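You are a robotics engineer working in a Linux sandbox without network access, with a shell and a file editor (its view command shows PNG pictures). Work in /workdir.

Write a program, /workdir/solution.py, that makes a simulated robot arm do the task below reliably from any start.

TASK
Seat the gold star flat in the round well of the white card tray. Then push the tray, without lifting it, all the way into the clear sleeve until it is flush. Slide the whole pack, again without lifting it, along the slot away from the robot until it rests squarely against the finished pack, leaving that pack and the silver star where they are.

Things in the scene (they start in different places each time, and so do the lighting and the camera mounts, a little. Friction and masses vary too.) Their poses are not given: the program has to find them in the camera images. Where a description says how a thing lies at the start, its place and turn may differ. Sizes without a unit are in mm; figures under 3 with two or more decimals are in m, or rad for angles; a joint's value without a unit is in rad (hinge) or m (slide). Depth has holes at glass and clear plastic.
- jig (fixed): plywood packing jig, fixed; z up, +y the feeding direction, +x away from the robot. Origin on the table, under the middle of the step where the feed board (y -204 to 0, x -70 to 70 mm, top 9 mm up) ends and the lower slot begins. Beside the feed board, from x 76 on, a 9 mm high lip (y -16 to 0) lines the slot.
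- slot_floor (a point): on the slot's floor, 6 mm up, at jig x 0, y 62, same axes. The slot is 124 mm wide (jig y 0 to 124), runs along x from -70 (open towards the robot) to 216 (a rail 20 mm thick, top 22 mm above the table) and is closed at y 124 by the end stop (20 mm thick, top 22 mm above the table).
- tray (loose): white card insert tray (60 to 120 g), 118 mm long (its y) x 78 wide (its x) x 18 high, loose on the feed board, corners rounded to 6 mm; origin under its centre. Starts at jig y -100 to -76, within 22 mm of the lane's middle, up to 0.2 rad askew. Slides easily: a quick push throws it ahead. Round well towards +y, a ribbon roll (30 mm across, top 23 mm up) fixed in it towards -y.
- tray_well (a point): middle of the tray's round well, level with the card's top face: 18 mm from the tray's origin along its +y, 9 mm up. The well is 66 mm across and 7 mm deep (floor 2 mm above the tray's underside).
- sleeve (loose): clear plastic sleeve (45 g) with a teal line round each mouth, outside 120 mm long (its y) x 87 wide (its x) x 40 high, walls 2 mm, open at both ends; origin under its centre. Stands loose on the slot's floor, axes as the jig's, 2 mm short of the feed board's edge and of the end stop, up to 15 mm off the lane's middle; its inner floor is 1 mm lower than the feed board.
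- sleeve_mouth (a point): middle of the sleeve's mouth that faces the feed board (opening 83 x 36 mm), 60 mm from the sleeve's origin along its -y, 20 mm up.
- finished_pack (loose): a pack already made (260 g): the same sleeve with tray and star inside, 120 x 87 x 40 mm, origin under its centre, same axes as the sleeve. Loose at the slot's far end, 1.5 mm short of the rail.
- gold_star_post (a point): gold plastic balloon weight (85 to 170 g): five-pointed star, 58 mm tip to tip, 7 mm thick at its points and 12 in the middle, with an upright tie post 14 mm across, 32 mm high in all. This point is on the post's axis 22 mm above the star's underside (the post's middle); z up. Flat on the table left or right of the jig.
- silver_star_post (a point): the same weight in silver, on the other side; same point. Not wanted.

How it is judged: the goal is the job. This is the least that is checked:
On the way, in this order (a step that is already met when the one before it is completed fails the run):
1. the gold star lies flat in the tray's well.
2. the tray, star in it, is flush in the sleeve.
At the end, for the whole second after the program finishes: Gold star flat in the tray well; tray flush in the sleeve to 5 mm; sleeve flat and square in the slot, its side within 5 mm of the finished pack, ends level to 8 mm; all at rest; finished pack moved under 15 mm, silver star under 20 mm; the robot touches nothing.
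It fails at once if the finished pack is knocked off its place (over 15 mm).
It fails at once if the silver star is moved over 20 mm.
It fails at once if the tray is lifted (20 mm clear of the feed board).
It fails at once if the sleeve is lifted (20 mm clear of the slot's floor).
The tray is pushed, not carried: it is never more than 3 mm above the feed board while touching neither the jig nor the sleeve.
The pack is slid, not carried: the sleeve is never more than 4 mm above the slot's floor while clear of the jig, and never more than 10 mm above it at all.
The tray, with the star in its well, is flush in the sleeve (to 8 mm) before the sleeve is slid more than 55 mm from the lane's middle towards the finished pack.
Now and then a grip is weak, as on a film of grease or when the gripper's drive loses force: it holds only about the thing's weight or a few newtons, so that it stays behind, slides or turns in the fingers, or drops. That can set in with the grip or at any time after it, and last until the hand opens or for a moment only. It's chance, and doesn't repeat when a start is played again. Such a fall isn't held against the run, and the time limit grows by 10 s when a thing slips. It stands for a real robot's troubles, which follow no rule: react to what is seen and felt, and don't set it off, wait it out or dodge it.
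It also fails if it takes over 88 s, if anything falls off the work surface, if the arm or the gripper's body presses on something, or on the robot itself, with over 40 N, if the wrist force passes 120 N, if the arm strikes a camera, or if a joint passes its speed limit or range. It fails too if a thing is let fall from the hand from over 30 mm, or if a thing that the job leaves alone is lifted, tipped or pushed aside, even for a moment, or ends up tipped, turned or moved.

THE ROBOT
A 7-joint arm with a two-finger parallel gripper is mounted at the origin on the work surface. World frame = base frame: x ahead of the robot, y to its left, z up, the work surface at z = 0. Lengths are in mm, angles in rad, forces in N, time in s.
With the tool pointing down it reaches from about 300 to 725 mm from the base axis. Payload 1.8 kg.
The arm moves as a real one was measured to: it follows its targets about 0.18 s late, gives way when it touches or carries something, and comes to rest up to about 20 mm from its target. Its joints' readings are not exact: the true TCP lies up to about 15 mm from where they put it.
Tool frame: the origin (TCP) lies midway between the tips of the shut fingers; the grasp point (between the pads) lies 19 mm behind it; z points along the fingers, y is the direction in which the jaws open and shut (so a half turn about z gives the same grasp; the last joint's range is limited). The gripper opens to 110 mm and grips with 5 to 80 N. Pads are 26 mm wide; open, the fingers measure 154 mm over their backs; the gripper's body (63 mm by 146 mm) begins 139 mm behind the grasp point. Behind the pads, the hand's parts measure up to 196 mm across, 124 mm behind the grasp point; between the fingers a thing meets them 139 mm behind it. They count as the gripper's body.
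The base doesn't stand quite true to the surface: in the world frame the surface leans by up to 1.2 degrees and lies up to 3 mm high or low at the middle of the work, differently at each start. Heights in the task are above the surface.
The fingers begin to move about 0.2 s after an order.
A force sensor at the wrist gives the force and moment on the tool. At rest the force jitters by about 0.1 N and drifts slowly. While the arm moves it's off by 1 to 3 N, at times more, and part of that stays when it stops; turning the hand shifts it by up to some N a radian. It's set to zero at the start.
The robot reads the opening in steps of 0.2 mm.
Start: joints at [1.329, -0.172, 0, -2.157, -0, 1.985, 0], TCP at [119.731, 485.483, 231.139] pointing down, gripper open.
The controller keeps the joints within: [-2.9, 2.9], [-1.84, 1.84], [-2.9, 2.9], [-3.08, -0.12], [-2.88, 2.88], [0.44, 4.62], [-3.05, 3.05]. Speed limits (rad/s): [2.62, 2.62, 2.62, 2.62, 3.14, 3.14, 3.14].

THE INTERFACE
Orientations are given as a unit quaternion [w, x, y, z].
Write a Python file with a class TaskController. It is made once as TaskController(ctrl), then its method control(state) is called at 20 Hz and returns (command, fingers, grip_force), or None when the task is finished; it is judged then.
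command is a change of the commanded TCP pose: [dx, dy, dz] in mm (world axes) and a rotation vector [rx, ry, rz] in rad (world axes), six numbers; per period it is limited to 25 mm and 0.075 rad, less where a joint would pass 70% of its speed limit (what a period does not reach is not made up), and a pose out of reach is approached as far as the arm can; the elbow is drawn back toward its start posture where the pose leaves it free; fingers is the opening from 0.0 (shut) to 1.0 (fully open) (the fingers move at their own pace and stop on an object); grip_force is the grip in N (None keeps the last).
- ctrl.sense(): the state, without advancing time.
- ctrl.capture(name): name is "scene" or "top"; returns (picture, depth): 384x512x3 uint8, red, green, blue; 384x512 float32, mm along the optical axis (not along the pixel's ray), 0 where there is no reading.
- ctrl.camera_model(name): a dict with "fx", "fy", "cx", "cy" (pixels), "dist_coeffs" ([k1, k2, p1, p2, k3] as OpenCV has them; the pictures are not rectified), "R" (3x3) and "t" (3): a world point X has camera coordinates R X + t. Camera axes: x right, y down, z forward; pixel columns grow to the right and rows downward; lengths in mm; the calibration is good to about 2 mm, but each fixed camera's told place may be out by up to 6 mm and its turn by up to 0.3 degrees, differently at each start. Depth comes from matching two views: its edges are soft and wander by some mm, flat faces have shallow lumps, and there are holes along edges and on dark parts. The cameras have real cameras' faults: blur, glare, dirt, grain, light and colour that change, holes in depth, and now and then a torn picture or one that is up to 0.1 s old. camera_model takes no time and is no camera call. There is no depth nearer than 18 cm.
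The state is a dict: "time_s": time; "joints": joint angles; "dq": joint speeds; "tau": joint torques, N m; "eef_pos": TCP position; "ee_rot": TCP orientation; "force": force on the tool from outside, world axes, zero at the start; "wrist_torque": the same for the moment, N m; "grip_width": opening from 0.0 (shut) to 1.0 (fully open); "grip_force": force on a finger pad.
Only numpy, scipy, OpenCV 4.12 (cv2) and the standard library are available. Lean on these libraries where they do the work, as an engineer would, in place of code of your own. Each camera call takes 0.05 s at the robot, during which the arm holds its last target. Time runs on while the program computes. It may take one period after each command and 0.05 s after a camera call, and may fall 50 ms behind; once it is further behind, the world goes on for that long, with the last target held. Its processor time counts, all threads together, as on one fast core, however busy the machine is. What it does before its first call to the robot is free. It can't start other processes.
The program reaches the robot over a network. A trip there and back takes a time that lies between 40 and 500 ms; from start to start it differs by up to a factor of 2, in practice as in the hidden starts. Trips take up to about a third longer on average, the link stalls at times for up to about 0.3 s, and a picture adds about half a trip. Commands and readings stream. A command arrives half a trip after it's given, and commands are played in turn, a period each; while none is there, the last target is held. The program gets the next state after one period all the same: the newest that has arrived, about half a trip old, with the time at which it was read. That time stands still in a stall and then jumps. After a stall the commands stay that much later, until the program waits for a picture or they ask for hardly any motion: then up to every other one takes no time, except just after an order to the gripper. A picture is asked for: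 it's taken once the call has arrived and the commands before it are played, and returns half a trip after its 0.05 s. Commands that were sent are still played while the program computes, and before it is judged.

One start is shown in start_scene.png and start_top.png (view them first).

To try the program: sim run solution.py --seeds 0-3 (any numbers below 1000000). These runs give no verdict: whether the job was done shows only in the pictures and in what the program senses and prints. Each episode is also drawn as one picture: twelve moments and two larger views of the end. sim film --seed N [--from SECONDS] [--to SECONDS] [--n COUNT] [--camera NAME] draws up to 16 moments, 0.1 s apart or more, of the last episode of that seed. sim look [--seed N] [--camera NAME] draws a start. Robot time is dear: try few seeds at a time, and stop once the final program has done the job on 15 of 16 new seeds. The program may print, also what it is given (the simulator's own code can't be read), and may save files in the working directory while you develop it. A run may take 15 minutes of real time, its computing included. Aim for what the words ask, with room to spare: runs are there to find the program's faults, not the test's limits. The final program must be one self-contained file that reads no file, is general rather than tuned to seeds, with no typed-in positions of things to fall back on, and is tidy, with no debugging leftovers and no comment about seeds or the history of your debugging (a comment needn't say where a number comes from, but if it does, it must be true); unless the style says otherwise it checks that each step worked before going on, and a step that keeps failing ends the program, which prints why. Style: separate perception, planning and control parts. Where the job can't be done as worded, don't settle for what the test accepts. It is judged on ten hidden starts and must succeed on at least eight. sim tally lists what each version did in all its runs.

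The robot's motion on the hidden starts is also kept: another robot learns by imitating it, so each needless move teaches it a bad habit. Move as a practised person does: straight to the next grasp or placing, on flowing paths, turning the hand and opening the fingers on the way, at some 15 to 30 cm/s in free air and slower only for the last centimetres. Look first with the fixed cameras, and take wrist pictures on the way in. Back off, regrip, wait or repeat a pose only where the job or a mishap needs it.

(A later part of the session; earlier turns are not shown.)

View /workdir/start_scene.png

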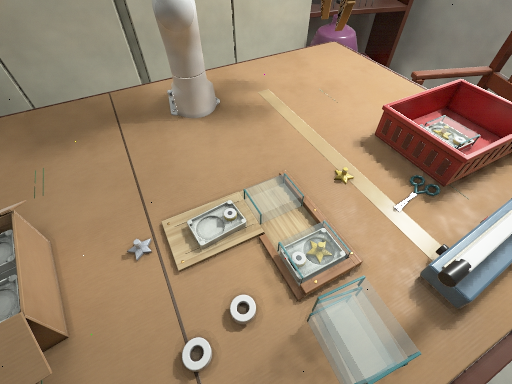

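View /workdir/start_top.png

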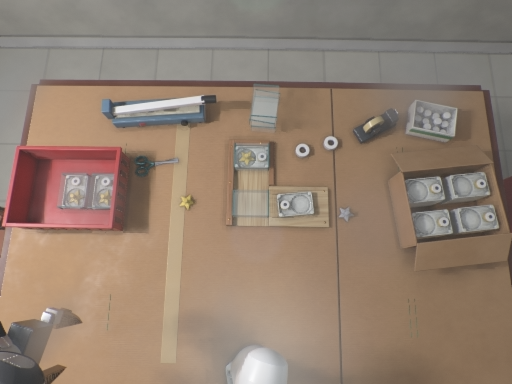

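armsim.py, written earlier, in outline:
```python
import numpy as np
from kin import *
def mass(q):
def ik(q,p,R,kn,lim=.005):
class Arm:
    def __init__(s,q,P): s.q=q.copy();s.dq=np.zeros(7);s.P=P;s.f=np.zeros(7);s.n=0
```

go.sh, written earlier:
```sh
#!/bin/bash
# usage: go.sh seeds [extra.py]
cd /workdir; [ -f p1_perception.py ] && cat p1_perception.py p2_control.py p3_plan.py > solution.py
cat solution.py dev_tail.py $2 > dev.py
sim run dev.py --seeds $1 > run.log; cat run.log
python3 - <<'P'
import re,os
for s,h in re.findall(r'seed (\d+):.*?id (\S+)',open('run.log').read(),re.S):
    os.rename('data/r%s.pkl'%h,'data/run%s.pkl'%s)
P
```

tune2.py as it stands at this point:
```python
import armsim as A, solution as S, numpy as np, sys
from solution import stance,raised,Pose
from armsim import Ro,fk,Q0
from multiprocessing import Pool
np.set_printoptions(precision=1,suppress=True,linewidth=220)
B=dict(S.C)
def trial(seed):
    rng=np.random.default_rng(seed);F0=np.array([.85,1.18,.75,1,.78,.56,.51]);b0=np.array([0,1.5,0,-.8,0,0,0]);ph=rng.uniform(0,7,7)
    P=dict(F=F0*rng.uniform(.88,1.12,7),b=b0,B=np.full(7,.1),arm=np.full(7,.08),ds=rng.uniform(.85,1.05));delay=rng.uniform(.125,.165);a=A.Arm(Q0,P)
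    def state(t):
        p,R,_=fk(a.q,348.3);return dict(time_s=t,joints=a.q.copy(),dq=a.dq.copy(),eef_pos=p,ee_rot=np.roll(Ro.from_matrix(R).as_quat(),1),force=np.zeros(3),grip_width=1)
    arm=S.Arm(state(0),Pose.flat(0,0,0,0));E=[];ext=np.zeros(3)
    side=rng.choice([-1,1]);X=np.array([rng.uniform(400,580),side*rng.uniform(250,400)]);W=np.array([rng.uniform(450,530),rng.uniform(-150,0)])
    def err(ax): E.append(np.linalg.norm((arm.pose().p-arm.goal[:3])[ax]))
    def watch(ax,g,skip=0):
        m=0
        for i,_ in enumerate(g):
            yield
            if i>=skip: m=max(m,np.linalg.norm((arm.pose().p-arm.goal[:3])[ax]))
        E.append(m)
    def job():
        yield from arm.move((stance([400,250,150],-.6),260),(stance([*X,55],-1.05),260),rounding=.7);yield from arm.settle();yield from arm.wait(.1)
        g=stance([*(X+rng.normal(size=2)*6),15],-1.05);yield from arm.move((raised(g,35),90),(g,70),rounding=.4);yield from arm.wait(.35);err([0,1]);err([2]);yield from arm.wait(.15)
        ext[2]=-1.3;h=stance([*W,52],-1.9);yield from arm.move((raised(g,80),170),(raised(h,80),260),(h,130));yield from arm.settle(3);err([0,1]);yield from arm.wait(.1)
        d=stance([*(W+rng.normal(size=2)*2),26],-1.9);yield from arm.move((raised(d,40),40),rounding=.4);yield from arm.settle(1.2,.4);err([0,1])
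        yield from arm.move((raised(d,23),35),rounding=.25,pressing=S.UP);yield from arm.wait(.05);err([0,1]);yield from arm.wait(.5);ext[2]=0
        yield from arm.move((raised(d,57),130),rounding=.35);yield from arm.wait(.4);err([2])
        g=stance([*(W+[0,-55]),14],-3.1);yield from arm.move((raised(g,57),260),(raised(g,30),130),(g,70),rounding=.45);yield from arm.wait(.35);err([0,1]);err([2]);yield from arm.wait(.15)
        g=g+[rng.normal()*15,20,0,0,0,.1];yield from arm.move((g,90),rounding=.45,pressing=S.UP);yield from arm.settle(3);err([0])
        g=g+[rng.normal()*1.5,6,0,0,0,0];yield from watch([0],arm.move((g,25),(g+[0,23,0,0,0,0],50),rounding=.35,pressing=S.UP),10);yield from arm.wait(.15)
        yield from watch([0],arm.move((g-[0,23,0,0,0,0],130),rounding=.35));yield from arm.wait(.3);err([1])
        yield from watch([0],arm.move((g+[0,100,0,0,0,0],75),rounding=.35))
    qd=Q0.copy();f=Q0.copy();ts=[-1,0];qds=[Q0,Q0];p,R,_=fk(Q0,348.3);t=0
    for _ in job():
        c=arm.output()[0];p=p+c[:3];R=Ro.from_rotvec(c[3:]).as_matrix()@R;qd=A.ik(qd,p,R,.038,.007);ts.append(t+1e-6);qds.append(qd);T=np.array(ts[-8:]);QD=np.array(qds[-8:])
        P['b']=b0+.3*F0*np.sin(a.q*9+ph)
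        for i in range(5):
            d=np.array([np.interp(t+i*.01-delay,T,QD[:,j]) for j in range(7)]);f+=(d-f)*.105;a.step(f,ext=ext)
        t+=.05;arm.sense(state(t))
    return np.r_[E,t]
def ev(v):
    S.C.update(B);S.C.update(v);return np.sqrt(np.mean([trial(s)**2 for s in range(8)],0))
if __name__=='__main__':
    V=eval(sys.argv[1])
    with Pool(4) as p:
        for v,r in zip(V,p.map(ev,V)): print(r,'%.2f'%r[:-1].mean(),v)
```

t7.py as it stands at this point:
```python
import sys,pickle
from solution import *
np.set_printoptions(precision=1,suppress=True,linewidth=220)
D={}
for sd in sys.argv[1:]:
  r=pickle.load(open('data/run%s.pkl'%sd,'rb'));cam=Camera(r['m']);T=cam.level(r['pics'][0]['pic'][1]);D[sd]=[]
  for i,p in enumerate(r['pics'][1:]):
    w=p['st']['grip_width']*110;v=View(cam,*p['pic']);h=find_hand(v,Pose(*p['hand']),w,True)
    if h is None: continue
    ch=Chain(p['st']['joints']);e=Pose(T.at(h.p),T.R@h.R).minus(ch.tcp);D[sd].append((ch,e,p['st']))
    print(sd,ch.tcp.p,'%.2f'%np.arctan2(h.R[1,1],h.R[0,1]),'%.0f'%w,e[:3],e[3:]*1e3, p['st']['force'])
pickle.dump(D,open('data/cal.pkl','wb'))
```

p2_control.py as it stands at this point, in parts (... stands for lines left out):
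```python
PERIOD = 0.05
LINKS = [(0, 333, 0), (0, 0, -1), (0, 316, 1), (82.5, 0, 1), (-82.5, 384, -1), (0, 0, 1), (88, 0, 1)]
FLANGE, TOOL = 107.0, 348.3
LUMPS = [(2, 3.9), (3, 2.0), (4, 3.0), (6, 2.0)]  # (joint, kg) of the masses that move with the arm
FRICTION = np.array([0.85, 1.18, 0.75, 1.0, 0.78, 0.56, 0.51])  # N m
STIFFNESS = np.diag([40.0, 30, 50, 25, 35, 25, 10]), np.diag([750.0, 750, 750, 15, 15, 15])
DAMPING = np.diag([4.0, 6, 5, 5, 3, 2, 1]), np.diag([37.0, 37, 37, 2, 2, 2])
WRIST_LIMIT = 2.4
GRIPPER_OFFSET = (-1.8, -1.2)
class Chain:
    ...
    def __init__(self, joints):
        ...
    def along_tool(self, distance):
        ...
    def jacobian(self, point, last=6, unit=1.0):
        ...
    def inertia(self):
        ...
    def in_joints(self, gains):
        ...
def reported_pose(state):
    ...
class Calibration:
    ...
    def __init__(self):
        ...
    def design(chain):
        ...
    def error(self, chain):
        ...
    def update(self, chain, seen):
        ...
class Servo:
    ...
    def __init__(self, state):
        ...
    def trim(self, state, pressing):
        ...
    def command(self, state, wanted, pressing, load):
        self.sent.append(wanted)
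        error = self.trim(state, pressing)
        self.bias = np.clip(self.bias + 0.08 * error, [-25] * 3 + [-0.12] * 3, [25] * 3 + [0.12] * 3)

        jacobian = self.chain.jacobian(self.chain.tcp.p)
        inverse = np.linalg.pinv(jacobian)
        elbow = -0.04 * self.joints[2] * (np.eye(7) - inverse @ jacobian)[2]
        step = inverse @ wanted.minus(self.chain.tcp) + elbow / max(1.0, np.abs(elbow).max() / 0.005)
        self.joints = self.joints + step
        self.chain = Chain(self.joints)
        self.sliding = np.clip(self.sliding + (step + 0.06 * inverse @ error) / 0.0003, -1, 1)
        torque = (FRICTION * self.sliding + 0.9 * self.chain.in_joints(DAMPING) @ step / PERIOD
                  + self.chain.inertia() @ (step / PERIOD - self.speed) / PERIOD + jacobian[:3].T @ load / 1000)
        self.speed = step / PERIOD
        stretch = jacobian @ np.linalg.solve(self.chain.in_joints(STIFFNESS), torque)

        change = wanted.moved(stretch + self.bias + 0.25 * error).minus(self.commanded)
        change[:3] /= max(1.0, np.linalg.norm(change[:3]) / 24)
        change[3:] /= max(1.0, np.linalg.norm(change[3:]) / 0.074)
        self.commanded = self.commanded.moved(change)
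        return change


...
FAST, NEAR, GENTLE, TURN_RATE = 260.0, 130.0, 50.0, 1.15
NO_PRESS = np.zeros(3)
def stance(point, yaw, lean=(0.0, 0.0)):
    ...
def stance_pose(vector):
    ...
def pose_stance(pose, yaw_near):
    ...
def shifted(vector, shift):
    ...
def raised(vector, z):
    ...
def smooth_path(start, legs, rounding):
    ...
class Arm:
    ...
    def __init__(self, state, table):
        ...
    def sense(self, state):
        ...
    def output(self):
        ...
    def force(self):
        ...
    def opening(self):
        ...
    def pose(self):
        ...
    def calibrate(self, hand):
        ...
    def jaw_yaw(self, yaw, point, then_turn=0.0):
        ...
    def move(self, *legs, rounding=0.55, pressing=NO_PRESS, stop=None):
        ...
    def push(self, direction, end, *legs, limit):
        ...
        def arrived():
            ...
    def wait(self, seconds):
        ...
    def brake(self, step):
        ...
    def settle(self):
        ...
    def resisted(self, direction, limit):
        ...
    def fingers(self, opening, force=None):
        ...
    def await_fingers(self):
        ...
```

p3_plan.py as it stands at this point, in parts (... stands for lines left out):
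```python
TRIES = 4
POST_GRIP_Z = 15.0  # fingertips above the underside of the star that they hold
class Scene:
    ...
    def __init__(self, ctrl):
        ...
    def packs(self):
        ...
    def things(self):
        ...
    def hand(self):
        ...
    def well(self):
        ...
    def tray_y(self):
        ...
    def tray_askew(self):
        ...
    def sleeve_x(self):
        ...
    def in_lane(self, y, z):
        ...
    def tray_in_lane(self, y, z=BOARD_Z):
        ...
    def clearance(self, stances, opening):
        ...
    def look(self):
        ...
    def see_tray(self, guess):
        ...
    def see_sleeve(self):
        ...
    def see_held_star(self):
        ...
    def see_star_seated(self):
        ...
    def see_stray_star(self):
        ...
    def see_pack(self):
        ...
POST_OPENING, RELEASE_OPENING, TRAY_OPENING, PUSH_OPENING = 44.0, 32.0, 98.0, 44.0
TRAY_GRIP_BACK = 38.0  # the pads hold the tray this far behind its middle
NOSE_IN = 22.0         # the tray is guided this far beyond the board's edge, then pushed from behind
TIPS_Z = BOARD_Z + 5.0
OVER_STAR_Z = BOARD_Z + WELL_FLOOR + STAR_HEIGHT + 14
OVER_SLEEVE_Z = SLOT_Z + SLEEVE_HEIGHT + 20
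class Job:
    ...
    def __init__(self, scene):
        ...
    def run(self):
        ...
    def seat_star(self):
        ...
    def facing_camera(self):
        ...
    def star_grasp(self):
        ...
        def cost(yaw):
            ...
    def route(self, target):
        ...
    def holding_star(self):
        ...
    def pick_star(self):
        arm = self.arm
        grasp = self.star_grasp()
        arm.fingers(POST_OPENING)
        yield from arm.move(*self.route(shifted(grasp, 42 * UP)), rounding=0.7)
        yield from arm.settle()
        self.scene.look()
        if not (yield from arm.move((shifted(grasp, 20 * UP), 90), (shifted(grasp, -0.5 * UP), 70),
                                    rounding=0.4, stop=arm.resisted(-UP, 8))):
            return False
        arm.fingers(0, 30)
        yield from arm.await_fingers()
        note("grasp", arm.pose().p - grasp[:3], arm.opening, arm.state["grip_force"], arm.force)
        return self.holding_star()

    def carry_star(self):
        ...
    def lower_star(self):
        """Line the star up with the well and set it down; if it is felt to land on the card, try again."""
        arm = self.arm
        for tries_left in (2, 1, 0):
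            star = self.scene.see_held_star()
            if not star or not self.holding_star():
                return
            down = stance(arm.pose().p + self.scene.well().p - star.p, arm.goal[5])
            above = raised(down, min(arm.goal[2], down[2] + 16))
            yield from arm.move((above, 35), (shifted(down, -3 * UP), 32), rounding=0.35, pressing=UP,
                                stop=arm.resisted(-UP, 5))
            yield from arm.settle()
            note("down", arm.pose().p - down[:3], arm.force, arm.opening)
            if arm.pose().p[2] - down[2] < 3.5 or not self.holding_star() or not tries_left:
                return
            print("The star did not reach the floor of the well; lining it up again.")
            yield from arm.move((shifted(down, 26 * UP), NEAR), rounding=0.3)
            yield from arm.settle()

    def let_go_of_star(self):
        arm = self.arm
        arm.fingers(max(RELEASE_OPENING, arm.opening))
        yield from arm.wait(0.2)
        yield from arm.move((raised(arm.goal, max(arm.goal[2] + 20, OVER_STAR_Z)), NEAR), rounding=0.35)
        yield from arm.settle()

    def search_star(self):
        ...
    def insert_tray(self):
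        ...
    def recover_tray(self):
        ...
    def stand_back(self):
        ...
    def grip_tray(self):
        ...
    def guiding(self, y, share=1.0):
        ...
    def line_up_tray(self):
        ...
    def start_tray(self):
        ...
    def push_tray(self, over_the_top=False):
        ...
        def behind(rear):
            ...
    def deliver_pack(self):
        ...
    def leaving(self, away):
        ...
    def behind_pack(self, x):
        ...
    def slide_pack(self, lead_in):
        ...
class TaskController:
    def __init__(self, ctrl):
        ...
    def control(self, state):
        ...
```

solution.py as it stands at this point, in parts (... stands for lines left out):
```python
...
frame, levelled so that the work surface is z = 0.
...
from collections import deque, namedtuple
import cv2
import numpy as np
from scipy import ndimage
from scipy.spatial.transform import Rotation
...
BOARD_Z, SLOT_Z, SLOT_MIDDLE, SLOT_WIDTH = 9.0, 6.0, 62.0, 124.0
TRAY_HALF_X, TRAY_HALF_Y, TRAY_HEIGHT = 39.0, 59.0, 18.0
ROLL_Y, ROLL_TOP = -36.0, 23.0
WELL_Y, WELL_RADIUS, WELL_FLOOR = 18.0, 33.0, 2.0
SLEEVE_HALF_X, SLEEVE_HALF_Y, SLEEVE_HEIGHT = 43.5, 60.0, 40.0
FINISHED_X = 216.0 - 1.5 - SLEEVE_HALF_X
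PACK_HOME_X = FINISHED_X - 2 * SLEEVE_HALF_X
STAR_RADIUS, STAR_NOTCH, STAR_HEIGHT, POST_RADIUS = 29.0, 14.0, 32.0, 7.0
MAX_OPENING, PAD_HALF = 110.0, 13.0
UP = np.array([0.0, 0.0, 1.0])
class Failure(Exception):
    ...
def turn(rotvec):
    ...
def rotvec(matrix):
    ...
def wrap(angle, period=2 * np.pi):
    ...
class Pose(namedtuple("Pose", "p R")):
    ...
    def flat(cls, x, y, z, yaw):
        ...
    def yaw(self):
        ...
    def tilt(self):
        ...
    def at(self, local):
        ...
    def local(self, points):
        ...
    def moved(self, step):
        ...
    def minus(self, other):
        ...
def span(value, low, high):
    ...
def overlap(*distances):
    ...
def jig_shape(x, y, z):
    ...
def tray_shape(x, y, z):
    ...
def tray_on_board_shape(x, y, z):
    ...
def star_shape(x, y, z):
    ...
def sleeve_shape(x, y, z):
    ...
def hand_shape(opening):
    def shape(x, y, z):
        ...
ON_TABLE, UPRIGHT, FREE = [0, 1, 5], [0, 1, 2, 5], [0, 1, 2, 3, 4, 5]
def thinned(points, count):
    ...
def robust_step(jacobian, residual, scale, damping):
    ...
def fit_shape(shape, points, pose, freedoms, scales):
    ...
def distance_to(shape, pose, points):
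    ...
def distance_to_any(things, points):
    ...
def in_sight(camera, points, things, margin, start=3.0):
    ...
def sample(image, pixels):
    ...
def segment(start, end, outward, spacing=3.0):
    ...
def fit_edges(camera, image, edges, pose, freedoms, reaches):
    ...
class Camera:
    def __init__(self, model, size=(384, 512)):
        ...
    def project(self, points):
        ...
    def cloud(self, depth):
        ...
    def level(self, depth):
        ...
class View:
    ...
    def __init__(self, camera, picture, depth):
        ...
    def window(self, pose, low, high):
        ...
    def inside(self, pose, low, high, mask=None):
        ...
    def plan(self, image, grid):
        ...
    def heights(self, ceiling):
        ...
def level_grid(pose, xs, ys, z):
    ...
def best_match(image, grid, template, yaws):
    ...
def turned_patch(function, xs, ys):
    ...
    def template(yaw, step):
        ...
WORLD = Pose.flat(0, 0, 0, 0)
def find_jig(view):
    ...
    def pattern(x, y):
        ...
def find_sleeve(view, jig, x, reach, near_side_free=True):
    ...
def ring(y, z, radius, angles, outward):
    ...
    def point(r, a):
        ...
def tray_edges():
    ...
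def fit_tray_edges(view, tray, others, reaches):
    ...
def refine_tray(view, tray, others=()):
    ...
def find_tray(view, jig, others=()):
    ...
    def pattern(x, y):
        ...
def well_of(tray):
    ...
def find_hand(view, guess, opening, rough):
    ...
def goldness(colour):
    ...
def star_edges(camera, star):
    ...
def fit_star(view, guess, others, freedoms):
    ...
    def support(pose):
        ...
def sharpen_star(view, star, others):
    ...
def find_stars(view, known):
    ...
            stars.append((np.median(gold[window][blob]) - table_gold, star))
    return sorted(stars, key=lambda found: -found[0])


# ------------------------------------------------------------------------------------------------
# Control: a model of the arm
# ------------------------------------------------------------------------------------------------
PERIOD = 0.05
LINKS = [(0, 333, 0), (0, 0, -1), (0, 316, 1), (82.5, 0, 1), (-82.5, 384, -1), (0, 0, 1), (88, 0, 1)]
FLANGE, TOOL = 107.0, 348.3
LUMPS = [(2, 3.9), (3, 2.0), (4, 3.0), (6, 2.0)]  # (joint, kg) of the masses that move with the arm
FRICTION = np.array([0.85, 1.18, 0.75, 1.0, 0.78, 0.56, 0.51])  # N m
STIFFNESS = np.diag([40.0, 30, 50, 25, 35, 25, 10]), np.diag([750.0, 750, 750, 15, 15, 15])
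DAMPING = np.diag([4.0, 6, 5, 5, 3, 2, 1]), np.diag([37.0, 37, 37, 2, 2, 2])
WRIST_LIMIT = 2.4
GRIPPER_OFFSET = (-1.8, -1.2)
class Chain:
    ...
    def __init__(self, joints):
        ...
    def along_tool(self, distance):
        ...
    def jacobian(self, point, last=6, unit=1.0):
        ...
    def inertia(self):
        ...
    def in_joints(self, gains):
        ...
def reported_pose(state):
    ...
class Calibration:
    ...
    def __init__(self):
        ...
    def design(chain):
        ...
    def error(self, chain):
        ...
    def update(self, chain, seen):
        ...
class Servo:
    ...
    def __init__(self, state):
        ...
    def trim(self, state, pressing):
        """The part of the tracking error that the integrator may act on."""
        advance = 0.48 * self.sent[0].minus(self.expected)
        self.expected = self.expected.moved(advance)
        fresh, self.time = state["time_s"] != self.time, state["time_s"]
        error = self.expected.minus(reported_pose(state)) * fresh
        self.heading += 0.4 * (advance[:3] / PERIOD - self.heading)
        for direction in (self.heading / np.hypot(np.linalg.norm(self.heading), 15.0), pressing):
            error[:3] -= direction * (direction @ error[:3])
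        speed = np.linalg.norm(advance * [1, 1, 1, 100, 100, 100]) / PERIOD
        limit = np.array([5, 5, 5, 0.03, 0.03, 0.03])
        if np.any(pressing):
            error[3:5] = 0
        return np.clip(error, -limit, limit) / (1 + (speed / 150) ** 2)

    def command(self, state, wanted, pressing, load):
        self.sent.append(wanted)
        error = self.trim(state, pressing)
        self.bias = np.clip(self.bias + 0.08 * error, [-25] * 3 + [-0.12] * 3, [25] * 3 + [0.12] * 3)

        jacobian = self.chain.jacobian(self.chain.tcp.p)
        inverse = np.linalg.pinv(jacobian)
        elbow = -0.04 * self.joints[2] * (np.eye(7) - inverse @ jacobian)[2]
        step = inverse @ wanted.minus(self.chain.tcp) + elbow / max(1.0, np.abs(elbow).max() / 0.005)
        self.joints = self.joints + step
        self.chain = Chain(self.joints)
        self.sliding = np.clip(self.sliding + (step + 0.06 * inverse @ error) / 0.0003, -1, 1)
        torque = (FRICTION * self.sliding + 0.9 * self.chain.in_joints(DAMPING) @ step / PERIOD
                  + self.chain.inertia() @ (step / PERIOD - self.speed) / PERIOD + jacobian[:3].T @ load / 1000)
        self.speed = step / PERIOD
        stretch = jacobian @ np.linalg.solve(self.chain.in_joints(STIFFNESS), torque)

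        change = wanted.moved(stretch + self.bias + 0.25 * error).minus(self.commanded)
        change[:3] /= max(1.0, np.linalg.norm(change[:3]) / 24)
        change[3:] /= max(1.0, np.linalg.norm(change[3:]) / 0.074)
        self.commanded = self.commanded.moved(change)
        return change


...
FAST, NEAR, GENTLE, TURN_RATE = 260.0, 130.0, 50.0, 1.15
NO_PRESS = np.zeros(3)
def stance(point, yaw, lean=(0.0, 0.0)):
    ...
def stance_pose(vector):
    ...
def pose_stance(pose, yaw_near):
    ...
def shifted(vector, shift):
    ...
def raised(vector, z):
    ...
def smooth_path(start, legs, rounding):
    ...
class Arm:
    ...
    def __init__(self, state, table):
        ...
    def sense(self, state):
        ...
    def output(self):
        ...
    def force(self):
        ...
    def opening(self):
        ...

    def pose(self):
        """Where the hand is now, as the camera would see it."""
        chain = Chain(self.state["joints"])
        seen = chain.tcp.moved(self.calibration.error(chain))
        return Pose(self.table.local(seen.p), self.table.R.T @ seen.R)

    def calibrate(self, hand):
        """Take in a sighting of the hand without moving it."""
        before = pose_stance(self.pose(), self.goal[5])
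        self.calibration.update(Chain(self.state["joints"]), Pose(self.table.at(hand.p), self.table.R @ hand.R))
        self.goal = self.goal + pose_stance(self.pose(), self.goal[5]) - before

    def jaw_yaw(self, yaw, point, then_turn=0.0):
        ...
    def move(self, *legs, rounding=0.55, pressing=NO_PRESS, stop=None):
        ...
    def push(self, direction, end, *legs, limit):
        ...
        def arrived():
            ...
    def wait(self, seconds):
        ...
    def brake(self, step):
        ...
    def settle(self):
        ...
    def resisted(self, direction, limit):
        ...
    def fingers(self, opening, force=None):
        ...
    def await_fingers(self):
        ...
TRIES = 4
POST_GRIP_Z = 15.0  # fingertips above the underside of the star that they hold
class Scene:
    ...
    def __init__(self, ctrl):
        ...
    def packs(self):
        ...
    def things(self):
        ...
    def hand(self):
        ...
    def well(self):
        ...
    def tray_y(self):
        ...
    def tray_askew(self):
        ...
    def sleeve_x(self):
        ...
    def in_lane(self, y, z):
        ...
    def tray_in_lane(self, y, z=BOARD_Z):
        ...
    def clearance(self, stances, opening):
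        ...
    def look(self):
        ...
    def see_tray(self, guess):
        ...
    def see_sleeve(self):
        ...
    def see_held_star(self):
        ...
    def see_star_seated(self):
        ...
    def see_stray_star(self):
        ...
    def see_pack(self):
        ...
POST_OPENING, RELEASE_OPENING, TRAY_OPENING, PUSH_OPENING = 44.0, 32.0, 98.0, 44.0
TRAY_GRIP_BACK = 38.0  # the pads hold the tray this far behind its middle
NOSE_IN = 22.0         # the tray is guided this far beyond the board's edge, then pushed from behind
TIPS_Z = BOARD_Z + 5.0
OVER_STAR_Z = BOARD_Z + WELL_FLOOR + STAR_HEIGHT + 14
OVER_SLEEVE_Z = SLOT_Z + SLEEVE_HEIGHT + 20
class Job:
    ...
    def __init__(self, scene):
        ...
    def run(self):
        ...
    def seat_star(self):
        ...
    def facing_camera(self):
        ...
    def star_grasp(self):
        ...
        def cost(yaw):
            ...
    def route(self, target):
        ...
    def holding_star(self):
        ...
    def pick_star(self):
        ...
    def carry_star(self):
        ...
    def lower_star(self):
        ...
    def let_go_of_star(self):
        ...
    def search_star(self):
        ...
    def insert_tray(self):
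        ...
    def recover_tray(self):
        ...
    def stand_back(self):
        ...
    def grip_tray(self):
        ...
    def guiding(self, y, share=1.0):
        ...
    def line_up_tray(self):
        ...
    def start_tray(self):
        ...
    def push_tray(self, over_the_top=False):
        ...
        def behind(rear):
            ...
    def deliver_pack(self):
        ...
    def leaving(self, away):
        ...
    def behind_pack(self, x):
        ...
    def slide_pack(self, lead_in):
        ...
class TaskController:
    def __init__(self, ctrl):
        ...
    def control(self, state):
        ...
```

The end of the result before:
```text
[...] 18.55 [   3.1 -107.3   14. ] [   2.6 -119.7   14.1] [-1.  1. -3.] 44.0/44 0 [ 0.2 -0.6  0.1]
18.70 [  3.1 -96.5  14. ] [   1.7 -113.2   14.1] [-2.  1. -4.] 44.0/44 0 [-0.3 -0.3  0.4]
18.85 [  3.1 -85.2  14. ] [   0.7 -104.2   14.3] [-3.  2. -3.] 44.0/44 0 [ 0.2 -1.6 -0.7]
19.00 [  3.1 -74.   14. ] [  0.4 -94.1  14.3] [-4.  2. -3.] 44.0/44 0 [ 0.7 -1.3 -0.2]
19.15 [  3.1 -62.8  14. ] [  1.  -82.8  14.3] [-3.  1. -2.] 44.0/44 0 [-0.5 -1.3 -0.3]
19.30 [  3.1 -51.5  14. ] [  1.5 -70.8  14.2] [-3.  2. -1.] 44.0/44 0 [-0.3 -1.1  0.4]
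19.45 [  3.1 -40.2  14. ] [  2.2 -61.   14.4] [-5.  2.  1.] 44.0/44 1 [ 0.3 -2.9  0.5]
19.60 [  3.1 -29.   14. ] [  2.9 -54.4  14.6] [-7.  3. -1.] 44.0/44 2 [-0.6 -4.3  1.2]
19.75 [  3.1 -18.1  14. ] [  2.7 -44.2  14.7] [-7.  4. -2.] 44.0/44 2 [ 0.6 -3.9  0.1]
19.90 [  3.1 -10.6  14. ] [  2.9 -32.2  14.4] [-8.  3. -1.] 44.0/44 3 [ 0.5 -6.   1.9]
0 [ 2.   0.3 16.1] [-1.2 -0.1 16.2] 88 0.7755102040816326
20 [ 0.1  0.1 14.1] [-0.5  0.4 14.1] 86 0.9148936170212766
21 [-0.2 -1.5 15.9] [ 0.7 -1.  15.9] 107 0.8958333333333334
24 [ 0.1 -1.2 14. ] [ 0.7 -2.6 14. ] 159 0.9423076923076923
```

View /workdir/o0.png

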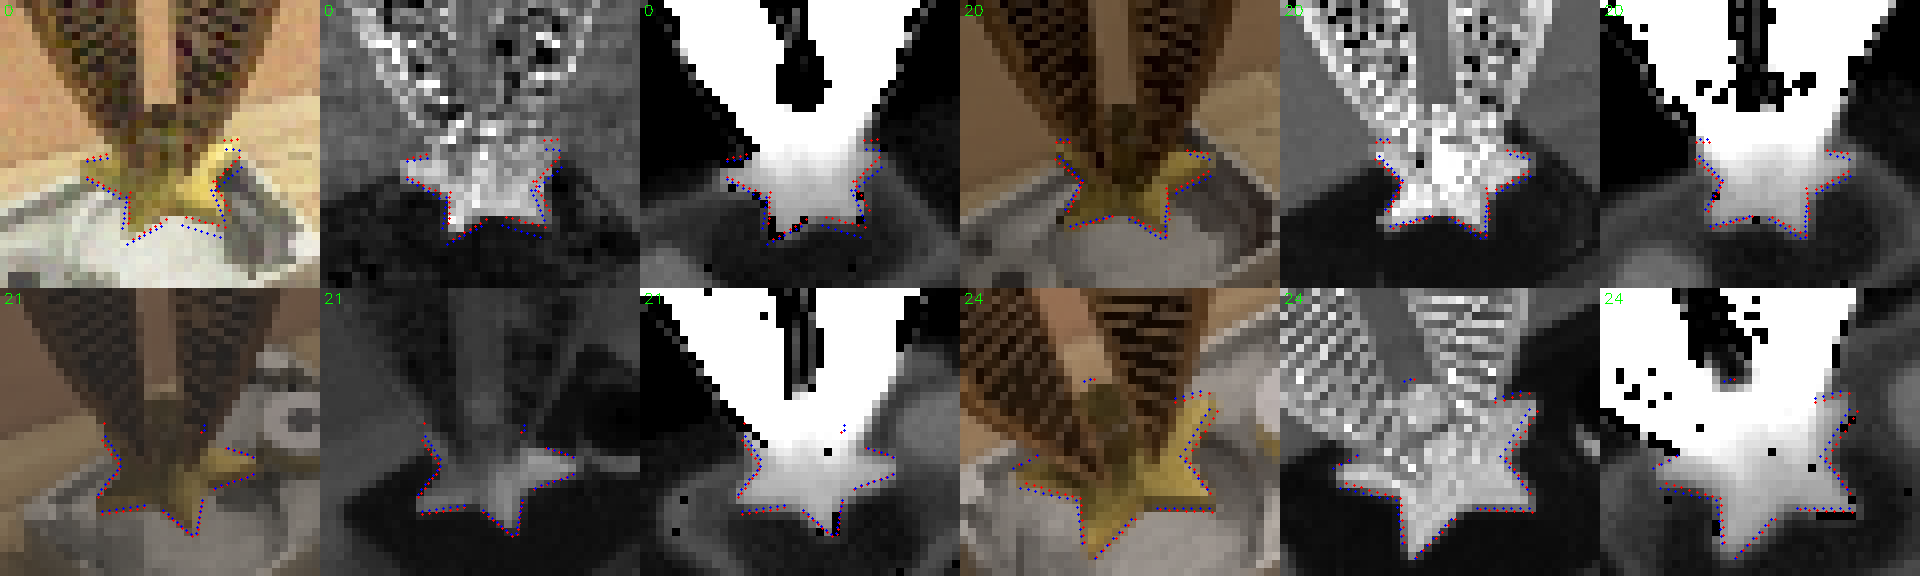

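```bash
cd /workdir; python3 - <<'E'
s=open('src.py').read()
s=s.replace("PERIOD = 0.05\n","PERIOD = 0.05\nC = dict(ki=.08, kp=.25, ke=.06, dl=.0003, ff=1, v0=150, dd=.9, anchor=0, rot=0, m=1, kr=1, pause=0,a=.48)\n")
s=s.replace("0.08 * error","C['ki'] * error*[1,1,1,C['kr'],C['kr'],1]").replace("0.06 * inverse @ error) / 0.0003","C['ke'] * inverse @ error) / C['dl']").replace("(FRICTION *","(C['ff'] * FRICTION *").replace("0.25 * error","C['kp'] * error").replace("speed / 150","speed / C['v0']").replace("0.9 * self.chain","C['dd'] * self.chain").replace("if np.any(pressing):","if np.any(pressing) and not C['rot']:").replace("+ self.chain.inertia()","+ C['m']*self.chain.inertia()").replace("0.48 *","C['a'] *")
s=s.replace("    def calibrate(self",'''    def anchor(self):
        sv=self.servo;now=reported_pose(self.state);d=sv.sent[-1].minus(now)*C['anchor']
        sv.bias=sv.bias+d;new=sv.sent[-1].moved(-d);sv.sent.extend([new]*5);sv.expected=new
        sv.joints=sv.joints+np.linalg.pinv(sv.chain.jacobian(sv.chain.tcp.p))@new.minus(sv.chain.tcp);sv.chain=Chain(sv.joints)
        self.goal=self.goal+C['anchor']*(pose_stance(self.pose(),self.goal[5])-self.goal)
    def calibrate(self''')
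open('tsrc.py','w').write(s)
t=open('tune2.py').read().replace("solution as S","tsrc as S").replace("from solution","from tsrc").replace("uniform(.88,1.12,7)","uniform(.8,1.2,7)").replace(".3*F0*np.sin(a.q*9+ph)",".45*np.sqrt(F0)*np.sin(a.q*6+ph)").replace("arm.settle(3)","arm.settle()").replace("range(8)","range(14)")
a=t.index("        d=stance(");b=t.index("yield from arm.wait(.5);ext")
t=t[:a]+'''        arm.anchor();d=stance([*(W+rng.normal(size=2)*2),26],-1.9)
        if S.C['pause']:
            yield from arm.move((raised(d,40),35),rounding=.35);yield from arm.settle();arm.anchor();yield from arm.move((raised(d,23),32),rounding=.35,pressing=S.UP)
        else: yield from arm.move((raised(d,42),35),(raised(d,23),32),rounding=.35,pressing=S.UP)
        err([0,1]);'''+t[b:]
t=t.replace("yield from arm.wait(.1)\n        g=stance","yield from arm.wait(.1);arm.anchor()\n        g=stance").replace("arm.settle();err([0])\n","arm.settle();err([0]);arm.anchor()\n")
open('tune3.py','w').write(t)
E
export OMP_NUM_THREADS=1; time python3 tune3.py "[{},dict(anchor=1),dict(anchor=.5),dict(rot=1),dict(ke=0),dict(ke=0,rot=1),dict(ki=.05),dict(ki=.05,rot=1),dict(ki=.05,kp=.5,rot=1),dict(ki=.05,kp=.5,rot=1,anchor=.5),dict(kr=.3),dict(kr=0),dict(pause=1),dict(pause=1,anchor=.6),dict(ff=.85,rot=1),dict(dl=.002,rot=1),dict(m=.8),dict(v0=60,rot=1),dict(ki=.03,kp=.5,rot=1,anchor=.7),dict(ki=.05,kp=.75,rot=1)]"
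```

```text
[ 0.7  0.7  2.   0.5  0.9  0.7  1.1  0.4  0.8  0.8  1.8  1.  18.1] 0.94 {}
[ 0.7  0.8  2.   0.5  1.   0.7  1.1  0.4  1.   0.7  1.7  0.9 18.1] 0.97 {'anchor': 1}
[ 0.6  0.7  2.   0.5  0.9  0.7  1.1  0.4  0.9  0.8  1.8  0.9 18.1] 0.94 {'anchor': 0.5}
[ 0.7  0.7  2.   0.5  0.9  0.7  1.1  0.5  0.8  0.8  1.7  1.  18.1] 0.94 {'rot': 1}
[ 0.8  0.7  2.2  0.5  1.1  1.1  1.   0.6  0.9  0.8  1.8  1.  18.1] 1.05 {'ke': 0}
[ 0.8  0.7  2.2  0.6  1.1  1.   1.   0.7  1.   1.   1.8  1.  18.1] 1.09 {'ke': 0, 'rot': 1}
[ 0.7  1.   2.1  0.8  0.7  0.8  1.1  0.5  0.8  0.8  1.7  0.8 18.1] 1.00 {'ki': 0.05}
[ 0.7  1.   2.1  0.8  0.7  0.8  1.1  0.6  0.8  0.8  1.7  0.9 18. ] 1.01 {'ki': 0.05, 'rot': 1}
[ 0.7  1.   2.2  0.8  0.7  0.8  1.1  0.7  0.9  0.8  1.6  1.  18.1] 1.02 {'ki': 0.05, 'kp': 0.5, 'rot': 1}
[ 0.7  0.8  2.2  0.7  0.8  0.8  1.2  0.7  0.9  0.8  1.7  1.  18.1] 1.02 {'ki': 0.05, 'kp': 0.5, 'rot': 1, 'anchor': 0.5}
[ 0.7  0.6  1.8  0.5  0.9  0.7  1.1  0.4  0.8  0.8  1.7  1.  18.1] 0.93 {'kr': 0.3}
[ 0.8  0.6  1.8  0.5  0.7  0.8  1.1  0.4  0.8  0.8  1.8  1.  18.1] 0.93 {'kr': 0}
[ 0.7  0.7  2.   0.5  0.8  0.7  1.1  0.4  0.8  0.8  1.7  0.9 18.5] 0.94 {'pause': 1}
[ 0.6  0.7  2.   0.5  0.9  0.7  1.1  0.4  0.9  0.7  1.7  0.9 18.6] 0.95 {'pause': 1, 'anchor': 0.6}
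[ 0.6  0.7  2.4  0.5  0.7  0.8  1.3  0.6  1.1  0.9  1.8  1.2 18.1] 1.06 {'ff': 0.85, 'rot': 1}
[ 0.7  0.9  2.2  0.6  1.5  0.8  0.8  0.5  0.9  1.   1.3  1.2 18. ] 1.05 {'dl': 0.002, 'rot': 1}
[ 0.7  0.6  2.2  0.5  1.3  0.7  0.8  0.4  0.8  0.8  0.9  1.  18. ] 0.88 {'m': 0.8}
[ 0.7  0.9  2.2  0.6  0.8  0.9  1.1  0.6  0.8  0.8  1.7  0.9 18. ] 1.00 {'v0': 60, 'rot': 1}
[ 0.7  0.9  2.3  0.8  0.8  0.8  1.3  0.7  1.   0.8  1.9  0.9 18.1] 1.07 {'ki': 0.03, 'kp': 0.5, 'rot': 1, 'anchor': 0.7}
[ 0.8  1.1  2.2  1.1  0.8  0.9  1.   0.8  1.   0.8  1.5  1.1 18.2] 1.11 {'ki': 0.05, 'kp': 0.75, 'rot': 1}

real	1m27.669s
user	4m52.088s
sys	0m0.140s
```

```bash
cd /workdir; cat >> dev_tail.py <<'E'
_out = Arm.output
def _o(s):
    r = _out(s); v = s.servo; s.state = dict(s.state); EXTRA.append((v.joints.copy(), v.sliding.copy(), v.bias.copy())); return r
E
sed -i '/^_out = Arm.output/,$d' dev_tail.py
cat > t9.py <<'E'
import sys,pickle
from armsim import *
np.set_printoptions(precision=0,suppress=True,linewidth=220)
r=pickle.load(open('data/run%s.pkl'%sys.argv[1],'rb'));L=[l for l in r['log'] if l[4] is not None]
t=np.array([l[0]['time_s'] for l in L]);qm=np.array([l[0]['joints'] for l in L]);dq=np.array([l[0]['dq'] for l in L])
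def em(kn,lim):
    q=Q0.copy();p,R,_=fk(q,348.3);o=[]
    for l in L: p=p+l[4][:3];R=Ro.from_rotvec(l[4][3:]).as_matrix()@R;q=ik(q,p,R,kn,lim);o.append(q)
    return np.array(o)
best=[]
for kn in (.03,.035,.04,.045,.05):
  for lim in (.004,.005,.007,.01,.02,1):
    o=em(kn,lim);best.append((np.sqrt(np.mean((np.interp(t-.27,t,o[:,2])-qm[:,2])**2)).round(4),kn,lim))
best.sort();print(best[:5]);o=em(*best[0][1:])
for i in range(len(t)):
    if float(sys.argv[2])<t[i]<float(sys.argv[3]) and i%2: print('%.2f'%t[i],qm[i,2:3]*1e3,dq[i]*1e3,(o[i-4]-qm[i])*1e3,np.round(L[i][4][:3]*10))
E
python3 t9.py 20 8.4 11;python3 t9.py 24 7.4 10; python3 t9.py 0 0 0
```

```text
[(np.float64(0.0168), 0.05, 0.01), (np.float64(0.0217), 0.045, 0.02), (np.float64(0.0217), 0.045, 1), (np.float64(0.0237), 0.045, 0.01), (np.float64(0.028), 0.04, 0.02)]
8.47 [-46.] [ 170. -267.  330. -342.  -14.   62. 1590.] [  3. -68.  37. -63. -21.  19. 171.] [-22. 125.  -5.]
8.57 [-12.] [ 173. -239.  350. -298.   -0.   45. 1598.] [  3. -64.  39. -57. -19.  17. 171.] [-15.  95. -23.]
8.67 [24.] [ 177. -207.  364. -254.    0.   34. 1590.] [  5. -60.  39. -51. -14.  15. 169.] [ -9.  54. -29.]
8.77 [60.] [ 184. -145.  326. -210.   -0.   62. 1398.] [  3. -46.  34. -42. -11.  18. 150.] [ -5.  -5. -17.]
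8.87 [86.] [ 173.  -37.  212. -161.   20.  126.  934.] [  3. -29.  18. -33.  22.  24.  91.] [-5. 12. -2.]
8.97 [102.] [  81.   20.   93. -123.   -2.  140.  423.] [ -4.   1.   4. -12.   7.  26.  48.] [-5. 11.  3.]
9.06 [106.] [ 23.  19.  -3. -84.   1.  95.  67.] [-0. -1. -2. -7.  8. 20. 20.] [ 1.  1. -3.]
9.17 [106.] [  1.  -1.   0. -32.   0.  18.  -0.] [ 10.  -6. -11.  -4.  18.  13. -30.] [-7. -2.  4.]
9.27 [106.] [ 4. -1.  0.  0.  0.  4. -0.] [ 15.  -3. -14.   2.  15.   7. -21.] [ 28.   5. -10.]
9.51 [106.] [ 2.  3.  0.  0. -0. -6. 45.] [ 16.   9. -13.  28.   1. -31.  13.] [  8.   1. -18.]
9.61 [106.] [ 7.  5. -0.  0.  1.  1. 35.] [ 20.  13. -15.  26.  -2. -16.  28.] [  8.   1. -17.]
9.71 [106.] [16. 34. -0. -0.  0. 52. 39.] [ 23.  23. -19.  25.  -7.   8.  30.] [  5.   0. -11.]
9.81 [105.] [ 27.  79. -10.   0.   1.  99.  39.] [ 25.  30. -22.  27. -12.  11.  31.] [  4.  -2. -17.]
9.91 [104.] [ 31. 101. -21.   2.   0. 104.  20.] [ 26.  28. -25.  27. -14.   9.  30.] [  1.  -2. -16.]
10.01 [101.] [ 34. 104. -35.   3.   0. 103.   1.] [ 26.  27. -27.  27. -14.   9.  17.] [-14.   0. -19.]
10.11 [97.] [ 36.  98. -40.  -0.   1. 100.   0.] [ 26.  24. -29.  25.  -7.   8. -16.] [  2.  -3. -17.]
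10.21 [93.] [ 30.  92. -36.   0.  -1. 109.   1.] [ 25.  16. -30.  12.  -6.  17. -17.] [  0.  -2. -16.]
10.31 [90.] [ 23.  88. -35.  -0.  -0. 106.  -0.] [ 25.  12. -30.   5.  -6.  20. -18.] [ -1.  -2. -16.]
10.41 [87.] [ 20.  87. -34.  -0.  -0.  91.  -0.] [ 25.  11. -30.   4.  -7.  19. -17.] [ -1.  -1. -11.]
10.51 [83.] [ 19.  87. -31.  -1.  -0.  85.  -0.] [ 26.  10. -30.   2.  -8.  20. -17.] [-3. -1.  1.]
10.61 [80.] [ 20.  81. -29.   0.  -0.  76.  -0.] [ 26.   8. -30.   0.  -9.  20. -17.] [-2. -1. -1.]
10.70 [78.] [ 41.  -3. -12.  -2. -16.  -9.   0.] [ 26.   2. -31.  -2.  -9.  17. -18.] [-12.  -4.  15.]
10.81 [76.] [ 24.  -0. -22.  -1.  -2.  -2.  -0.] [ 25.   0. -31.  -3.  -8.  16. -19.] [-6. -4. 10.]
10.91 [73.] [ 23.  -1. -22.  -2.  -1.  -0.  -2.] [ 25.  -9. -31. -10. -10.  16. -20.] [-1. -5.  0.]
[(np.float64(0.0181), 0.04, 0.02), (np.float64(0.0181), 0.04, 1), (np.float64(0.0193), 0.045, 0.01), (np.float64(0.0223), 0.05, 0.01), (np.float64(0.0275), 0.04, 0.01)]
7.47 [-165.] [ 157.  347.  123.  423.   86.  -43. 1061.] [  1.  57.  19.  85.  21. -41. 114.] [  9.  17. -12.]
7.57 [-153.] [ 72. 283. 114. 277. 120.  -1. 560.] [-11.  40.  16.  60.  24. -30.  65.] [ 5.  7. -3.]
7.67 [-143.] [  0. 177.  78.  96.  62. 111. 162.] [-16.  21.  15.  30.  17.   6.  29.] [-0. -9. -0.]
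7.77 [-138.] [ 0. 86. 18. 16. -7. 58. -0.] [-20.  10.  19.  24.  12.  -0.  14.] [-24.  18.   5.]
7.87 [-138.] [-0. 24. -1. 10.  1. -0.  1.] [-15.   7.  16.  30. -25. -10.  31.] [4. 1. 3.]
7.97 [-137.] [  0.  -2.  11.  23.  -0. -50.   6.] [-22.  -8.  23.  27. -13. -43.  27.] [2. 0. 1.]
8.07 [-136.] [ -4.  -2.  20.  31.  -1. -51.  38.] [-25.  -7.  26.  27. -14. -40.  30.] [ 2. -1. -0.]
8.17 [-133.] [-22.  -1.  36.  26.   1. -29.  41.] [-28.  -6.  27.  26. -15. -38.  30.] [ 1. -2. -1.]
8.27 [-129.] [-34.  -1.  39.  16.  -0. -10.  31.] [-29.  -5.  27.  26. -15. -36.  30.] [ 46. -31. -16.]
8.50 [-121.] [-22.   1.  13.   1.   1.  -0.   2.] [-24.  -4.  23.  25. -16. -35.  28.] [ 23. -28. -56.]
8.60 [-120.] [-12.   0.   9.  -1.  -1.  -0.  11.] [-24.  -2.  24.  17. -25.  -4.  33.] [ 30.  52. -21.]
8.70 [-119.] [-20.  30.  16.  10. -55.  27.  48.] [-25.  22.  24.  33. -31.   3.  37.] [ -4.   5. -14.]
8.80 [-113.] [-123.   72.  126.    0.    5.  109.   -0.] [-36.  23.  34.  28.   8.  11.  -9.] [ -7.   3. -18.]
8.90 [-101.] [-95.  88.  95.   1.  -2. 110.  -1.] [-32.  16.  28.  20.  15.  11. -27.] [ -2.   0. -16.]
9.00 [-93.] [-61.  83.  61.  -0.   0.  98.   0.] [-28.   6.  25.   7.  18.  15. -29.] [-18. -25. -15.]
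9.10 [-88.] [-34.  71.  32.  -0.   0.  72.   0.] [-26.   3.  22.   4.  18.  15. -29.] [ -2.   1. -16.]
9.20 [-88.] [ 0. 60.  0. -1. -0. 47.  1.] [-15.   1.  13.   2.  -9.  14.  16.] [ -1.   1. -16.]
9.30 [-88.] [ 0. 55.  0. -1.  0. 47.  6.] [-13.  -0.  11.  -1. -21.  16.  30.] [ -1.   1. -16.]
9.40 [-88.] [ 0. 54.  0. -8. -0. 61.  5.] [-16.  -1.  14.  -3. -21.  18.  30.] [-2.  3. -6.]
9.50 [-88.] [ -0.  52.   1. -14.  -0.  67.   3.] [-18.  -1.  17.  -4. -21.  19.  30.] [-2.  3.  1.]
9.60 [-88.] [ -6.  44.   8. -16.   0.  56.   2.] [-21.  -3.  20.  -5. -21.  17.  30.] [-17.  17.  24.]
9.70 [-86.] [-18.  -0.  15.   1.   2.  -0.  -1.] [-22.  -6.  22.  -7. -21.  16.  30.] [-1.  1. -3.]
9.80 [-84.] [-34.  -2.  31.  -4.   0.   3.   0.] [-23. -24.  24. -22. -16.  15.  26.] [-1.  1. -0.]
9.90 [-81.] [-27.  -3.  25.  -6.   0.   7.   0.] [-21. -23.  23. -23. -18.  16.  28.] [-1.  1. -0.]
[(np.float64(0.01), 0.035, 0.004), (np.float64(0.0107), 0.035, 0.005), (np.float64(0.0108), 0.035, 0.007), (np.float64(0.0108), 0.035, 0.01), (np.float64(0.0108), 0.035, 0.02)]
```

```bash
cd /workdir; cp p2_control.py p2_v1.py; sed -i 's/0.08 \* error/0.045 * error/; s/0.25 \* error/0.45 * error/; s/+ self.chain.inertia() @/+ 0.9 * self.chain.inertia() @/' p2_control.py; cat > only_star.py <<'E'
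def _run(s): yield from s.seat_star()
Job.run = _run
E
./go.sh 20,21,24,2 only_star.py | grep -E "^seed .*ran|grasp|down|seated|held|The|Stop" | cut -c1-150
```

```text
seed 20: ran (13.68 s, 0.22 s of it while the program computed)
      6.8 grasp [ 0.02  1.47 -2.7 ] 10.452 29.997 [0.25 0.48 0.03]
      9.5 held [ 0.33  1.67 14.84] [-0.74  1.73 14.84] tilt [ 0.01  0.08 -0.02] 89 0.860
     11.1 down [1.04 2.77 0.  ] [-0.97 -0.01  2.98] 10.452
     12.2 seated? [ 3.12  2.94 -1.5 ] [ 0.02 -0.02] 0.028 148 colour [1.8  1.74 0.  ] 2.506 0.893
seed 21: ran (13.61 s, 0.12 s of it while the program computed)
      6.7 grasp [ 0.35  1.02 -1.62] 10.452 30.000 [ 0.51 -0.04 -0.05]
      9.3 held [-0.45 -1.76 14.92] [-1.38 -1.63 14.92] tilt [ 0.06 -0.02  0.99] 94 0.878
     11.0 down [ 1.07  0.61 -0.6 ] [-1.1   0.03  2.87] 10.452
     12.1 seated? [ 1.32 -1.75 -1.29] [-0.02  0.02] 0.024 163 colour [ 1.4  -0.56  0.  ] 1.503 0.965
seed 24: ran (11.77 s, 0.09 s of it while the program computed)
      6.0 grasp [-0.37  0.55 -1.49] 10.452 29.999 [-1.07 -0.03  1.28]
      7.8 held [ 0.31 -0.82 13.54] [ 1.32 -1.25 13.54] tilt [0.03 0.02 0.62] 163 0.960
      9.3 down [ 0.29 -0.03 -1.37] [-1.1   0.43  2.46] 10.452
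     10.3 seated? [ 0.62 -0.23 -0.92] [ 0.01 -0.  ] 0.013 271 colour [0.8  0.13 0.  ] 0.814 0.982
seed 2: ran (12.61 s, 0.16 s of it while the program computed)
      6.5 grasp [ 0.92  0.99 -1.56] 10.452 29.998 [ 0.15 -0.2  -0.06]
      8.5 held [-1.89 -0.18 13.61] [-2.23 -1.35 13.62] tilt [0.06 0.06 0.27] 108 0.959
     10.1 down [-0.06 -0.12 -0.72] [-1.79  0.76  3.18] 10.452
     11.1 seated? [ 1.87 -0.89 -1.44] [-0.03 -0.01] 0.032 174 colour [ 1.36 -0.43  0.  ] 1.432 0.912
```

```bash
cd /workdir; sed -i 's/0.045 \* error/0.055 * error/; s/0.45 \* error/0.4 * error/' p2_control.py; python3 - <<'E'
s=open('p3_plan.py').read()
a=s.index("            above = raised(down, min(");b=s.index('            note("down"')
s=s[:a]+"            yield from self.descend_to(down)\n"+s[b:]
s=s.replace('''    def let_go_of_star''','''    def descend_to(self, down):
        """Come straight down until touching; pause above the card only if the hand is still off line."""
        arm = self.arm
        touched, press = arm.resisted(-UP, 5), (shifted(down, -3 * UP), 32)

        def off_line():
            return 11 < arm.goal[2] - down[2] < 14 and np.linalg.norm(arm.pose().p[:2] - down[:2]) > 1.7

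        above = raised(down, min(arm.goal[2], down[2] + 18))
        yield from arm.move((above, 30), press, rounding=0.35, pressing=UP, stop=lambda: touched() or off_line())
        if arm.goal[2] > down[2] + 8 and not touched():
            note("off line", arm.pose().p - down[:3])
            for _ in range(20):
                if np.linalg.norm(arm.pose().p[:2] - down[:2]) < 1.0:
                    break
                yield
            yield from arm.move(press, rounding=0.25, pressing=UP, stop=touched)
        yield from arm.settle()

    def let_go_of_star''')
s=s.replace("(shifted(grasp, -0.5 * UP), 70)","(grasp, 70)")
open('p3_plan.py','w').write(s)
E
cat > miss.py <<'E'
# dev test: first placement deliberately off, with the felt check off, to exercise the seated check
_held = Scene.see_held_star; N=[0]
def _h(s):
    r=_held(s); N[0]+=1
    if r and N[0]==1:
        a=s.jig.p[0]*7.3; d=(5.5+s.jig.p[1]%4)*np.array([np.cos(a),np.sin(a),0]); note('inject',d); r=Pose(r.p-d,r.R)
    return r
Scene.see_held_star=_h
def _lower(s):
    star=s.scene.see_held_star(); down=stance(s.arm.pose().p+s.scene.well().p-star.p,s.arm.goal[5]); yield from s.descend_to(down); note('down',s.arm.pose().p-down[:3],s.arm.force)
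Job.lower_star=_lower
def _run(s): yield from s.seat_star()
Job.run = _run
E
./go.sh 20,5,7,10 miss.py | grep -E "^seed .*ran|grasp|down|seated|held|The|Stop|stray|inject|line|Trace|Error" | cut -c1-150
```

```text
seed 20: ran (14.58 s, 0.13 s of it while the program computed)
      6.6 grasp [-0.23  1.38 -2.3 ] 10.452 29.994 [ 0.57  0.05 -0.16]
      9.3 held [-0.42 -1.16 14.59] [-1.45 -0.83 14.6 ] tilt [ 0.07  0.05 -0.04] 83 0.900
      9.3 inject [-4.42 -3.57  0.  ]
     10.2 off line [ 1.04  2.79 18.98]
     12.0 down [ 1.42  1.65 -0.37] [-0.88  0.41  3.03]
     13.1 seated? [-1.14 -1.55 -1.04] [-0.    0.05] 0.055 149 colour [-2.22 -3.58  0.  ] 4.211 0.927
seed 5: ran (11.71 s, 0.24 s of it while the program computed)
      4.0 grasp [ 1.22 -0.1  -0.72] 10.204 30.001 [ 0.08 -0.43  0.29]
      7.4 held [ 5.03 -3.42 16.63] [ 1.73 -4.52 16.66] tilt [-0.    0.03  0.51] 128 0.759
      7.4 inject [-6.12  0.32  0.  ]
      9.2 down [ 0.22  0.34 -1.93] [-0.74  0.81  3.6 ]
     10.2 seated? [-3.75 -1.36 -2.32] [-0.02 -0.05] 0.054 200 colour [-4.93 -1.14  0.  ] 5.059 0.942
seed 7: ran (18.68 s, 0.19 s of it while the program computed)
      4.2 grasp [ 0.75 -0.37 -0.66] 10.204 29.997 [-0.   -0.13 -0.06]
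      7.0 held [-3.34 -1.37 15.19] [-3.15 -3.39 15.18] tilt [ 0.    0.07 -0.  ] 125 0.957
      7.0 inject [-6.93 -1.62  0.  ]
      8.0 off line [ 1.18  0.19 17.31]
      8.9 down [ 1.85  0.61 -0.06] [-1.92  0.74  4.53]
      9.9 seated? [-5.92 -1.69 -0.67] [0.05 0.01] 0.050 215 colour [-5.72 -2.17  0.  ] 6.121 0.982
    The star is not in the well; looking for it.
      9.9 stray 0.323 [ 471.96 -110.27   10.33    0.05] [-15.91 -73.14  10.33]
     13.2 grasp [ 0.12 -0.09  1.92] 9.955 29.999 [-0.53 -0.1   0.71]
     14.5 held [-1.36 -1.87 16.95] [-1.15 -2.31 16.95] tilt [0.06 0.03 0.74] 122 0.938
     16.1 down [ 0.3  -0.28 -0.6 ] [-2.25  0.23  4.81]
     17.2 seated? [ 3.21 -0.83 -0.44] [-0.04 -0.01] 0.039 219 colour [ 2.53 -1.07  0.  ] 2.750 0.929
seed 10: ran (11.62 s, 0.23 s of it while the program computed)
      4.6 grasp [ 1.07 -0.58  0.09] 10.204 30.000 [-0.28 -0.1   0.3 ]
      7.3 held [-1.98  0.3  16.28] [-2.7   0.69 16.29] tilt [-0.04  0.02  0.39] 99 0.920
      7.3 inject [-2.6   5.91  0.  ]
      8.1 off line [ 2.09 -0.1  17.08]
      9.1 down [ 1.09 -0.39 -1.04] [-0.61 -0.07  4.01]
     10.1 seated? [-1.35  5.19 -1.24] [-0.02 -0.  ] 0.019 190 colour [-1.27  4.89  0.  ] 5.056 0.932
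```

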